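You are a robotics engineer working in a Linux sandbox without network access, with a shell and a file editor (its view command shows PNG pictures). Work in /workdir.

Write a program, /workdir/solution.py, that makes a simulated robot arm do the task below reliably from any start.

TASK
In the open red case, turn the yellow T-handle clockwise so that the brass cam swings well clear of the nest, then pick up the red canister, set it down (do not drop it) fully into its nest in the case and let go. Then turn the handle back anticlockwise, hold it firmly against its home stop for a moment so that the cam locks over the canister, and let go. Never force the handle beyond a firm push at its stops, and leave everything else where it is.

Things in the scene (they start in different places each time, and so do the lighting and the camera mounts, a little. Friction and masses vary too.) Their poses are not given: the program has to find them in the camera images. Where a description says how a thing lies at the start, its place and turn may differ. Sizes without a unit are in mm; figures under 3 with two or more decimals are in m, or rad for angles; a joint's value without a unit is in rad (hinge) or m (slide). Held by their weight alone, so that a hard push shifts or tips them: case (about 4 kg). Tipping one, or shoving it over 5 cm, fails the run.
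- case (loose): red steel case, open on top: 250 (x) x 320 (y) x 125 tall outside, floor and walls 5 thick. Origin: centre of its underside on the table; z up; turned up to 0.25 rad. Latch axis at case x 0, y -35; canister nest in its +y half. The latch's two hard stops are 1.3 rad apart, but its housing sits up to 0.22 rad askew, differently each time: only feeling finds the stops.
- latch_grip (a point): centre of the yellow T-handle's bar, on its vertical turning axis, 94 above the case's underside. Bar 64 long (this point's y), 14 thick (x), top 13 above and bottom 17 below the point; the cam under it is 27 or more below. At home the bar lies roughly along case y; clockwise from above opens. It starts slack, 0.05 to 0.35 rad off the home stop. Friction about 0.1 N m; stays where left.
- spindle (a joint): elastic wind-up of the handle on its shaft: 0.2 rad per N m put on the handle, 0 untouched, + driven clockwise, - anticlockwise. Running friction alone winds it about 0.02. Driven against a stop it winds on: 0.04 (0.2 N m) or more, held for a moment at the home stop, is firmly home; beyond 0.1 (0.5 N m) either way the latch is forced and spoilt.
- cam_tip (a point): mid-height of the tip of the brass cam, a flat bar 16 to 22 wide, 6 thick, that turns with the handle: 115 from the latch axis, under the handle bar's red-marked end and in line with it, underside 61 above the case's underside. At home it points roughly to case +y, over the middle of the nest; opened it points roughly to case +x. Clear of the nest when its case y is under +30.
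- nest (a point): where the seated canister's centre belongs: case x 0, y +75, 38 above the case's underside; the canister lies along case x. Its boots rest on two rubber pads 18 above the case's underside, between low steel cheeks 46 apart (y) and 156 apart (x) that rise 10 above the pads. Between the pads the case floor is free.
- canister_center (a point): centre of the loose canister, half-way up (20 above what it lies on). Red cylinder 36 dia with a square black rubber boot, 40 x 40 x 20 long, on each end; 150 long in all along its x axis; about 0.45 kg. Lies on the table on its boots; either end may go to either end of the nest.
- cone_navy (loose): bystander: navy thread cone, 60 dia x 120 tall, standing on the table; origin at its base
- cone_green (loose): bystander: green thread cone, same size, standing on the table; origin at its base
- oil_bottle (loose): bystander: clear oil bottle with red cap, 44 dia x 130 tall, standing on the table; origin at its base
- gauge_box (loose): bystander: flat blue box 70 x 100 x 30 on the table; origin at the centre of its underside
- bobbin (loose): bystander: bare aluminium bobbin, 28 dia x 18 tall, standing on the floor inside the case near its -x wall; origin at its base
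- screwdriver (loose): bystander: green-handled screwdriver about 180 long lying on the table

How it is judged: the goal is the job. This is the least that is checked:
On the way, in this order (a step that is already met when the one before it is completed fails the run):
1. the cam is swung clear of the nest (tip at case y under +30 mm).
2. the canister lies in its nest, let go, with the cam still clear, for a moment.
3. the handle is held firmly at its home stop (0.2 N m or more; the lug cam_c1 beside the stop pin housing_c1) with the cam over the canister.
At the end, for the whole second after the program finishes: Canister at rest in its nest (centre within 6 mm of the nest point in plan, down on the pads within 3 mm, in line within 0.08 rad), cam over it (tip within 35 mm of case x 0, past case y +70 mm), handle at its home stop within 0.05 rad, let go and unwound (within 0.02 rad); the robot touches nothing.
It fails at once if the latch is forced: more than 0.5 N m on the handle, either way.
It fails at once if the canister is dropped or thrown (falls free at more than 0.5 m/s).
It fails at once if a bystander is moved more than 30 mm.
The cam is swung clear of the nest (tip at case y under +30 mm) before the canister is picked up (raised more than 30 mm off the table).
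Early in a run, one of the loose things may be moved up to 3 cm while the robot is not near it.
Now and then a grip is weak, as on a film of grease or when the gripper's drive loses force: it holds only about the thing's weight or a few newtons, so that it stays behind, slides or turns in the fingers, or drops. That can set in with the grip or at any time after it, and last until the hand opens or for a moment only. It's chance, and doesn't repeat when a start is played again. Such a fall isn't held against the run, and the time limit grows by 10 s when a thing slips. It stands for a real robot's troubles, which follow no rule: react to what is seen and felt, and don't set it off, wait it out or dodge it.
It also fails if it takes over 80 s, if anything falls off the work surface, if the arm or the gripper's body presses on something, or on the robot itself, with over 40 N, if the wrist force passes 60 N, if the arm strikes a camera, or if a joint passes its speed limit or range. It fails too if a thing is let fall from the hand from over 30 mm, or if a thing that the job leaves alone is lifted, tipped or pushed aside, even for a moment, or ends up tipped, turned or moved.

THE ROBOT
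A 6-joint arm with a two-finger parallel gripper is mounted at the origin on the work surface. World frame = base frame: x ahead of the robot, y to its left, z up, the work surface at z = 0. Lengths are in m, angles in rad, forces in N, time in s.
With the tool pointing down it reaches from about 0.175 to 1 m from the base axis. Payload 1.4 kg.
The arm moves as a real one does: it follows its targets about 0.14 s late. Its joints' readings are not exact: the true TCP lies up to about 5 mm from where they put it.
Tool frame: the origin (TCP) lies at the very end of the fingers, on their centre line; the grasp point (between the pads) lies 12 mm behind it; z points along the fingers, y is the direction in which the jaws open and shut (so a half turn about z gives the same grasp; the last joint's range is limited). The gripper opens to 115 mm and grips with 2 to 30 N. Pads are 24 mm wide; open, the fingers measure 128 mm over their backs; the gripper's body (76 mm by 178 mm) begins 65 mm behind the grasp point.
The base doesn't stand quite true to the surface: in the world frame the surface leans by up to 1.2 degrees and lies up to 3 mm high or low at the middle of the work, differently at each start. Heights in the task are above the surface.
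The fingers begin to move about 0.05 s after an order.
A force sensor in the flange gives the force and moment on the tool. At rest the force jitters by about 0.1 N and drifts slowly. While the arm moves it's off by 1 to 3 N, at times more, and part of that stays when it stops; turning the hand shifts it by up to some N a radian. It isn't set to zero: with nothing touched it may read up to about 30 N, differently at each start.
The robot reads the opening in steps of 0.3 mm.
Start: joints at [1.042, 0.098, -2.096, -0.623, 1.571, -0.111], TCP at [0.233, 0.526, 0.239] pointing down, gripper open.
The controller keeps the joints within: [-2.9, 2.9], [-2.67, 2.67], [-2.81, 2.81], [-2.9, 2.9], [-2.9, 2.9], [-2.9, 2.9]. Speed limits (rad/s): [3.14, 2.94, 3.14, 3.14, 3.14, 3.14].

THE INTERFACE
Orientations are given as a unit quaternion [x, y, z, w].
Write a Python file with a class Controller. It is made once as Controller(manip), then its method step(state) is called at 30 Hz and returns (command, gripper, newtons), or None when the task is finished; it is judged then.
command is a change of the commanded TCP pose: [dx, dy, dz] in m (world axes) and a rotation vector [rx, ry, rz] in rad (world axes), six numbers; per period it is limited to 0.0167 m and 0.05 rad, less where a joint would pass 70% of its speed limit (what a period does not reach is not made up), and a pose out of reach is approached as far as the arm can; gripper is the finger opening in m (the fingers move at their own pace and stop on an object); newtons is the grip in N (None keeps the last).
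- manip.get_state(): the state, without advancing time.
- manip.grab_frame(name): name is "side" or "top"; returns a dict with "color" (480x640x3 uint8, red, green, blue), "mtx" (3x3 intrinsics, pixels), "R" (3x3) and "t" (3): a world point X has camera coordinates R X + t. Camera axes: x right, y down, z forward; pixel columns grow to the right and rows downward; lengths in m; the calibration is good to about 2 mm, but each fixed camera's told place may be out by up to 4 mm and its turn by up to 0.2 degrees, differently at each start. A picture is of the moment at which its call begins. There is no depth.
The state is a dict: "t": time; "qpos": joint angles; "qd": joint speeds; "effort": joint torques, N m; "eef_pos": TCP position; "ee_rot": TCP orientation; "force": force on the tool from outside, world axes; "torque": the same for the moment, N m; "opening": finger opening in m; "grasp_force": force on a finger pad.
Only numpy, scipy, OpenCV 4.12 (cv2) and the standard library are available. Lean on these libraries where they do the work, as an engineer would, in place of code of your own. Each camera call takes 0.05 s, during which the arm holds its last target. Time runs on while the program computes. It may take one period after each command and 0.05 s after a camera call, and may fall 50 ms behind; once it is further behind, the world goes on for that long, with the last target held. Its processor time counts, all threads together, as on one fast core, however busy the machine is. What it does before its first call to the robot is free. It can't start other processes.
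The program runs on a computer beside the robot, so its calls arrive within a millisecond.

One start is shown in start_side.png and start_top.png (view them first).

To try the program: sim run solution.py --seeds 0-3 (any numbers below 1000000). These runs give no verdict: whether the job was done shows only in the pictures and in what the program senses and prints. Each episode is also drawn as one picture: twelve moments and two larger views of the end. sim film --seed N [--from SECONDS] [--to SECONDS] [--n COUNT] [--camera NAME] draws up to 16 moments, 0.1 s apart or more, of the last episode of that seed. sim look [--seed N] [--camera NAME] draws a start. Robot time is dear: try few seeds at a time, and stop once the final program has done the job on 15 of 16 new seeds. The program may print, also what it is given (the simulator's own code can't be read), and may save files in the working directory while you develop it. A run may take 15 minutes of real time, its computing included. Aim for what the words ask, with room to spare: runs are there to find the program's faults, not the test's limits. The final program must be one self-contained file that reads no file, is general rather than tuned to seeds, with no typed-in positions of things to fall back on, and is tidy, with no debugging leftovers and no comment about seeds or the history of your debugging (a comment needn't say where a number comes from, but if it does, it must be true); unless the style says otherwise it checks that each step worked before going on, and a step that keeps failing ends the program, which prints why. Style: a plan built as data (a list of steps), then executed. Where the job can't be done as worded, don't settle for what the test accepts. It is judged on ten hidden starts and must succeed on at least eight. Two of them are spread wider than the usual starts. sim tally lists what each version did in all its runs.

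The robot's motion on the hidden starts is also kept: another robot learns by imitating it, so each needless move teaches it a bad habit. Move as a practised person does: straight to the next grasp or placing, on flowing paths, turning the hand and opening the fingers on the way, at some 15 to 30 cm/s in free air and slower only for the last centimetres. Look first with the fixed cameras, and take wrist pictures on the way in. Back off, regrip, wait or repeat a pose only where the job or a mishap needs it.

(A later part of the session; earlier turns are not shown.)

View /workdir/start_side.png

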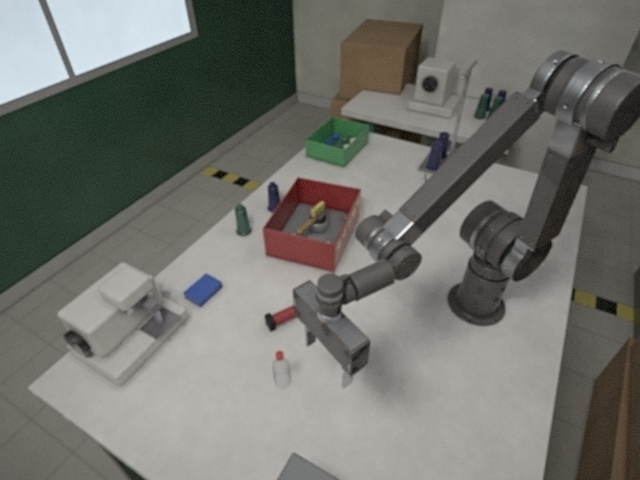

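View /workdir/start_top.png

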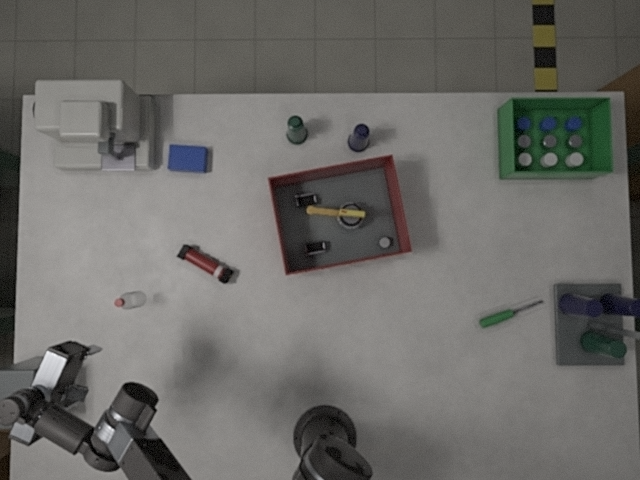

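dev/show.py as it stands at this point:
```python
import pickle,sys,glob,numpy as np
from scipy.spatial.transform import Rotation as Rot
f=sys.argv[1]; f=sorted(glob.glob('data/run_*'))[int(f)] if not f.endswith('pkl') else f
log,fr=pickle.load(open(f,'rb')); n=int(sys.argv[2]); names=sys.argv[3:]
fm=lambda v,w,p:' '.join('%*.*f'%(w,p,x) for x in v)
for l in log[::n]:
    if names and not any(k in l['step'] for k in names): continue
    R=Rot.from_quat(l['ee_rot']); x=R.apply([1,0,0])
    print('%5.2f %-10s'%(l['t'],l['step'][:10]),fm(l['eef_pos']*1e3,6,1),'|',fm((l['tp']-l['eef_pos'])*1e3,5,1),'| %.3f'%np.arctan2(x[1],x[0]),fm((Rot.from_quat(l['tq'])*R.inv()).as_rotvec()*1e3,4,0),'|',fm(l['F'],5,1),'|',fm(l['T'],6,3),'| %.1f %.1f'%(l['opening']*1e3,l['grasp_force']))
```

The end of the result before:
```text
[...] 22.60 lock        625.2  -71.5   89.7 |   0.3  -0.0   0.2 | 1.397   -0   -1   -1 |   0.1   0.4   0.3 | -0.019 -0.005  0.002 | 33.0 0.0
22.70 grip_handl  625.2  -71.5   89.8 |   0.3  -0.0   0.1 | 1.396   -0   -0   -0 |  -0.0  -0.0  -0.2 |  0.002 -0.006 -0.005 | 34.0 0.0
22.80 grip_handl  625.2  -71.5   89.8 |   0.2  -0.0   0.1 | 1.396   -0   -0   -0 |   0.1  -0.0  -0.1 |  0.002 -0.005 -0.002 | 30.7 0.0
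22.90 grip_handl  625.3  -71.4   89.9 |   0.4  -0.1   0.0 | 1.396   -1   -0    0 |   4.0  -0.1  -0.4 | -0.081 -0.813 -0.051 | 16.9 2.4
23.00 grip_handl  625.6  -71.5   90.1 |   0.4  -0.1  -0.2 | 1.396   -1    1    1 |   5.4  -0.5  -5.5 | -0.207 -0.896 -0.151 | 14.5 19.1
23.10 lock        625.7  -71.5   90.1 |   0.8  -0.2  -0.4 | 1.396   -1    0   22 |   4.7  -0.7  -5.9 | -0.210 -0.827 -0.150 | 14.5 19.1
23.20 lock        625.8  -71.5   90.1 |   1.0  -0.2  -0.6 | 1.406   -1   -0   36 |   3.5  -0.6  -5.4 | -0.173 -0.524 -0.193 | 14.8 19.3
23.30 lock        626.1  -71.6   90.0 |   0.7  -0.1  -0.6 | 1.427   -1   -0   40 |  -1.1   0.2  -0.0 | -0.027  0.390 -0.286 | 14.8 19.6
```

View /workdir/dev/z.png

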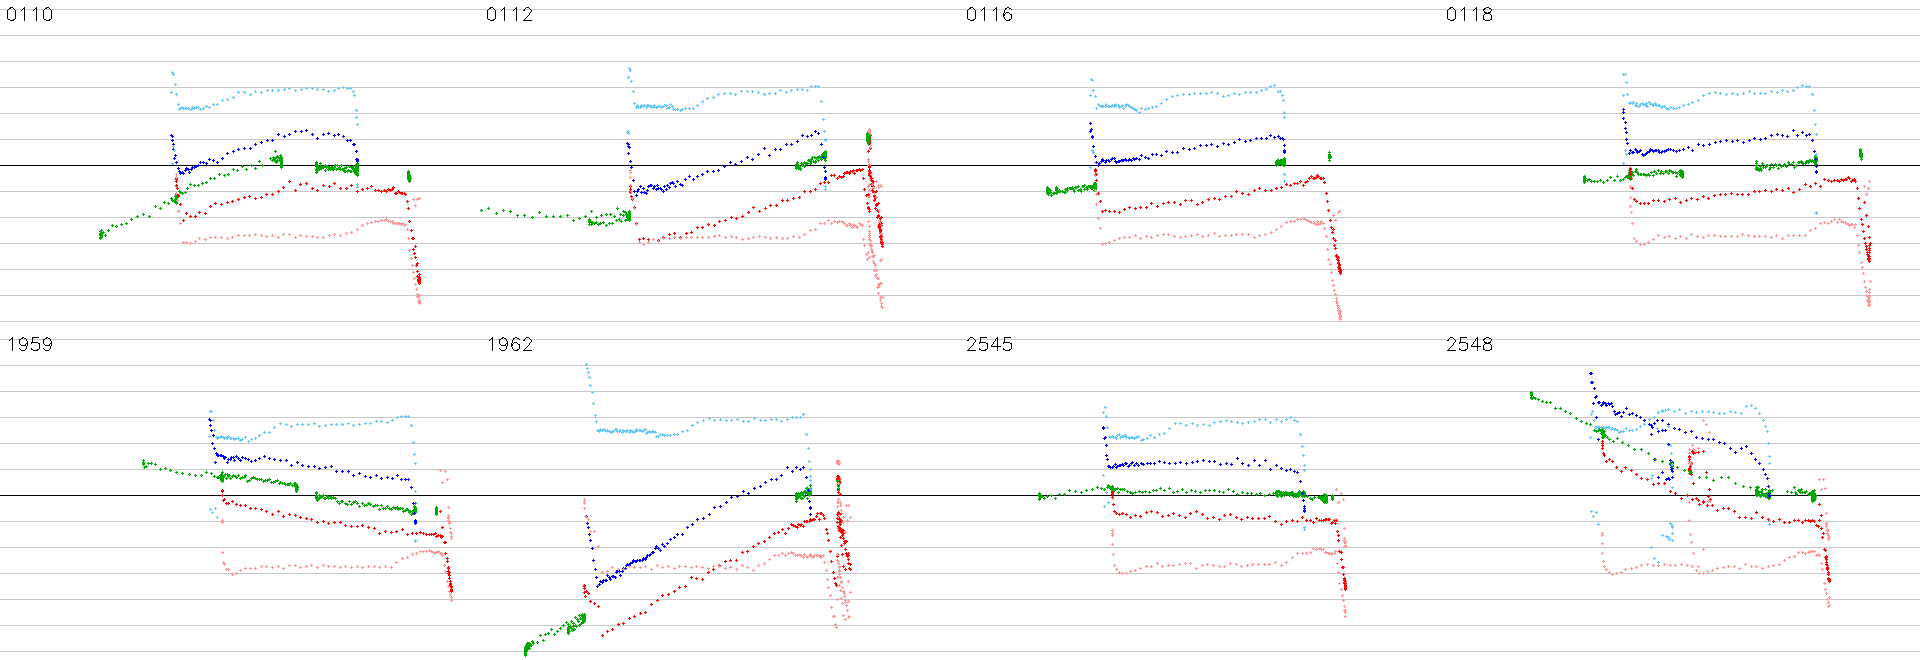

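```bash
cd /workdir; python3 dev/show.py data/run_1799213999_22545.pkl 1 | awk '$1>11.6&&$1<12.5'; sim tally; sim film --seed 11 --from 11.6 --to 19 --n 12 --camera top
python3 - <<'E'
import pickle,glob,numpy as np
for f in sorted(glob.glob('data/run_*'))[-11:]:
    log,fr=pickle.load(open(f,'rb'))
    j=[l['job'] for l in log if l['step']=='grip_canister' and 'job' in l][0]
    e=lambda n:np.array([l['effort'][5] for l in log if l['step']==n])
    print(f[-8:],'can z %.1f table %.1f case z %.1f'%(j['can'][2]*1e3-20,(j['can'][2]+j['offset'][2])*1e3-20,j['case'][2]*1e3),(e('swing_open')[:18]*100).round().astype(int),(e('swing_open')[-22:]*100).round().astype(int))
E
```

```text
11.62 grip_canis  391.3  475.2    7.2 |  -1.3  -1.6  -2.4 | 1.436   -5    3    0 |  -0.3   0.4  -0.9 | -0.010 -0.002 -0.001 | 48.9 0.0
11.65 grip_canis  391.3  474.9    7.1 |  -1.4  -1.4  -2.3 | 1.435   -4    3    0 |   1.9  -0.9  -1.9 | -0.139 -0.264 -0.007 | 43.8 0.5
11.68 grip_canis  391.0  474.9    6.9 |  -1.1  -1.3  -2.1 | 1.436   -4    3    0 |   0.5   0.4  -2.0 | -0.007 -0.177 -0.009 | 38.4 0.6
11.72 grip_canis  390.8  474.8    6.8 |  -0.8  -1.2  -2.0 | 1.436   -4    2    0 |   0.5  -0.1  -0.4 | -0.052 -0.188 -0.011 | 36.1 3.0
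11.75 grip_canis  390.8  474.8    6.8 |  -0.8  -1.2  -2.0 | 1.436   -4    2    0 |   1.2   0.4  -0.3 |  0.070 -0.236 -0.032 | 35.4 30.0
11.78 grip_canis  390.8  474.8    6.8 |  -0.8  -1.2  -2.0 | 1.436   -4    2    0 |   1.2   0.9   0.1 |  0.129 -0.239 -0.033 | 35.4 30.0
11.82 carry       390.8  474.8    6.8 |  -0.8  -1.2  -1.3 | 1.436   -4    2    0 |   1.2   0.9  -0.2 |  0.126 -0.205 -0.032 | 35.4 30.0
11.90 carry       390.8  474.7    6.7 |  -0.8  -1.2  -0.1 | 1.436   -4    2    0 |   1.5   0.5  -0.1 |  0.057 -0.299 -0.084 | 35.7 24.5
11.93 carry       390.8  474.8    6.8 |  -0.8  -1.2   2.1 | 1.436   -4    2    0 |   0.9   0.2   0.9 | -0.015 -0.213 -0.085 | 35.7 21.2
11.97 carry       390.8  474.7    6.7 |  -0.8  -1.2   5.2 | 1.436   -4    2    0 |   1.3   0.6   1.2 |  0.069 -0.298 -0.094 | 35.7 20.5
12.00 carry       390.7  474.7    6.7 |  -0.7  -1.1   9.3 | 1.436   -3    1    0 |   1.9   1.6   0.2 |  0.206 -0.357 -0.086 | 35.7 20.3
12.03 carry       390.2  474.2    6.8 |  -0.2  -0.7  14.1 | 1.436   -2   -0    0 |   0.8   1.5  -2.3 |  0.120 -0.208 -0.035 | 35.7 20.3
12.07 carry       389.5  473.5    7.2 |   0.5   0.0  19.5 | 1.436    1   -3    0 |   0.5   0.9  -3.5 |  0.016 -0.199 -0.002 | 35.7 20.3
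12.10 carry       388.8  472.9    8.5 |   1.2   0.7  24.8 | 1.436    3   -5    0 |   0.2   0.5  -3.6 | -0.023 -0.183 -0.008 | 35.7 20.3
12.13 carry       388.4  472.4   11.1 |   1.6   1.1  29.8 | 1.436    4   -6    0 |   1.3   0.0  -1.3 | -0.059 -0.316  0.014 | 35.4 20.2
12.17 carry       388.8  472.6   15.5 |   1.2   1.0  33.8 | 1.436    4   -4    0 |   2.4  -0.4   5.1 | -0.144 -0.483  0.014 | 34.0 20.5
12.20 carry       389.8  474.0   22.1 |   0.1  -0.2  13.6 | 1.436   -1   -2    0 |  -1.2   0.9  15.1 |  0.114  0.622 -0.022 | 27.0 13.1
12.23 carry       390.0  474.1   28.4 |  -0.2  -0.1  -6.3 | 1.436   -2   -1    0 |  -0.4  -0.7  -2.1 | -0.061 -0.006 -0.003 | 16.2 0.0
12.27 carry       390.0  474.2   35.1 |   0.0   0.0   0.0 | 1.436   -1   -2    0 |   0.1  -0.0   0.7 | -0.023  0.006  0.004 | 8.1 0.0
12.30 carry       391.0  475.1   40.6 |  -1.0  -0.9  -5.4 | 1.436   -5    3   -0 |  -1.2  -0.7   0.8 | -0.063  0.065  0.003 | 4.0 0.0
12.33 carry       392.6  476.7   43.0 |  -2.6  -2.5  -7.8 | 1.436  -12   10   -0 |   0.2   0.1   2.0 |  0.062 -0.039 -0.016 | 2.0 0.0
12.37 carry       392.7  476.8   42.0 |  -2.7  -2.7  -6.8 | 1.436  -12   10   -0 |  -0.3   0.0   0.9 |  0.027 -0.028 -0.004 | 2.0 0.0
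12.40 carry       391.8  476.0   39.6 |  -1.8  -1.9  -4.5 | 1.436   -9    7   -0 |  -0.0  -0.2  -0.1 |  0.001  0.005 -0.007 | 4.7 0.0
12.43 carry       390.8  475.1   37.3 |  -0.8  -0.9  -2.2 | 1.436   -5    3   -0 |  -0.5   0.5  -0.7 | -0.015  0.007  0.006 | 9.1 0.0
12.47 carry       390.1  474.4   35.6 |  -0.1  -0.3  -0.4 | 1.436   -2   -0    0 |  -0.3   0.0  -1.0 | -0.020  0.012 -0.004 | 13.5 0.0
version 1, dev/cap.py: 12 runs, on seeds 0-11; peak wrist force 0 N, highest fall 0 mm, largest shift of a thing to be left alone 0 mm
version 2, dev/grip.py: 1 runs, on seeds 0; peak wrist force 0 N, highest fall 0 mm, largest shift of a thing to be left alone 0 mm
version 3, dev/try.py: 1 runs, on seeds 0; peak wrist force 39 N, highest fall 0 mm, largest shift of a thing to be left alone 3 mm
version 4, dev/try.py: 4 runs, on seeds 1-4; peak wrist force 23 N, highest fall 0 mm, largest shift of a thing to be left alone 6 mm
version 5, dev/try.py: 4 runs, on seeds 0-3; peak wrist force 24 N, highest fall 0 mm, largest shift of a thing to be left alone 3 mm
version 6, dev/try.py: 8 runs, on seeds 5-12; peak wrist force 23 N, highest fall 0 mm, largest shift of a thing to be left alone 6 mm
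The program as it stands hasn't run.
picture: /workdir/pics/part_0_11.png
0197.pkl can z -0.7 table 2.6 case z -6.1 [-14 -13   9  15  19  24  30  30  31  31  30  29  29  29  28  28  28  28] [22 23 23 22 22 21 22 21 22 20 22 22 22 23 24 28 32 31 15 -4  1 -3]
0203.pkl can z -3.9 table -2.2 case z -3.9 [-12 -10  12  19  23  28  28  29  31  30  29  29  27  28  27  26  27  27] [21 22 22 22 23 22 22 22 23 22 22 23 22 22 26 30 34 33 14 -2  3 -1]
0193.pkl can z 2.9 table 6.0 case z -5.7 [ 8  8 10 12 15 20 25 31 32 33 34 33 32 31 32 31 31 31] [26 25 26 26 27 26 27 26 26 25 25 25 26 26 28 31 36 35 12 -1  3  0]
0110.pkl can z 1.7 table 1.9 case z -2.3 [-9 -7 15 18 21 27 28 29 30 30 30 29 28 29 29 29 30 29] [22 22 22 22 22 21 22 22 22 22 22 22 21 23 27 31 35 36 28  1  7  5]
0112.pkl can z 3.3 table 5.0 case z 1.3 [-9 -8 10  9 13 18 24 30 30 30 29 29 29 29 28 29 27 27] [22 22 23 23 23 22 23 23 23 22 22 23 22 24 28 32 36 37 34 13 13 12]
0116.pkl can z 2.7 table 5.3 case z -1.6 [-6 -3 18 20 25 27 28 28 31 30 29 29 28 28 28 27 27 27] [23 23 23 22 23 23 23 22 23 23 22 23 23 22 26 29 33 33 27 -1  6  5]
0118.pkl can z 0.8 table -1.8 case z 0.5 [-18 -18   4  12  15  21  27  30  30  31  30  29  28  29  28  28  27  28] [23 24 23 23 24 23 23 23 24 23 24 24 24 24 27 32 35 35 27  1  6  4]
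1959.pkl can z -13.7 table -3.6 case z -13.3 [-18 -18   1  12  15  20  27  30  30  30  30  29  28  28  28  27  27  27] [22 22 22 22 22 22 22 22 22 22 22 22 22 25 29 32 32 23 -6 -7 -5 -9]
1962.pkl can z -5.0 table 3.6 case z -9.8 [ 2  6  7 10 13 18 23 31 30 30 30 29 28 29 29 29 29 30] [25 24 24 24 25 25 24 25 25 25 25 24 25 28 31 35 39 42 45 47 49 50]
2545.pkl can z -4.3 table -7.2 case z 0.8 [-12 -13   9  11  15  19  23  28  29  30  29  28  29  28  29  29  28  28] [22 22 23 22 23 22 23 23 22 22 22 23 22 23 26 30 34 32  8 -4  1 -3]
2548.pkl can z -5.4 table -2.8 case z 0.1 [-11 -10  12  15  20  24  26  29  31  33  34  34  31  32  32  32  31  32] [ 25  26  25  26  26  26  26  26  25  26  26  26  26  26  28  32  31  22
  -7  -8  -7 -11]
```

View /workdir/pics/part_0_11.png

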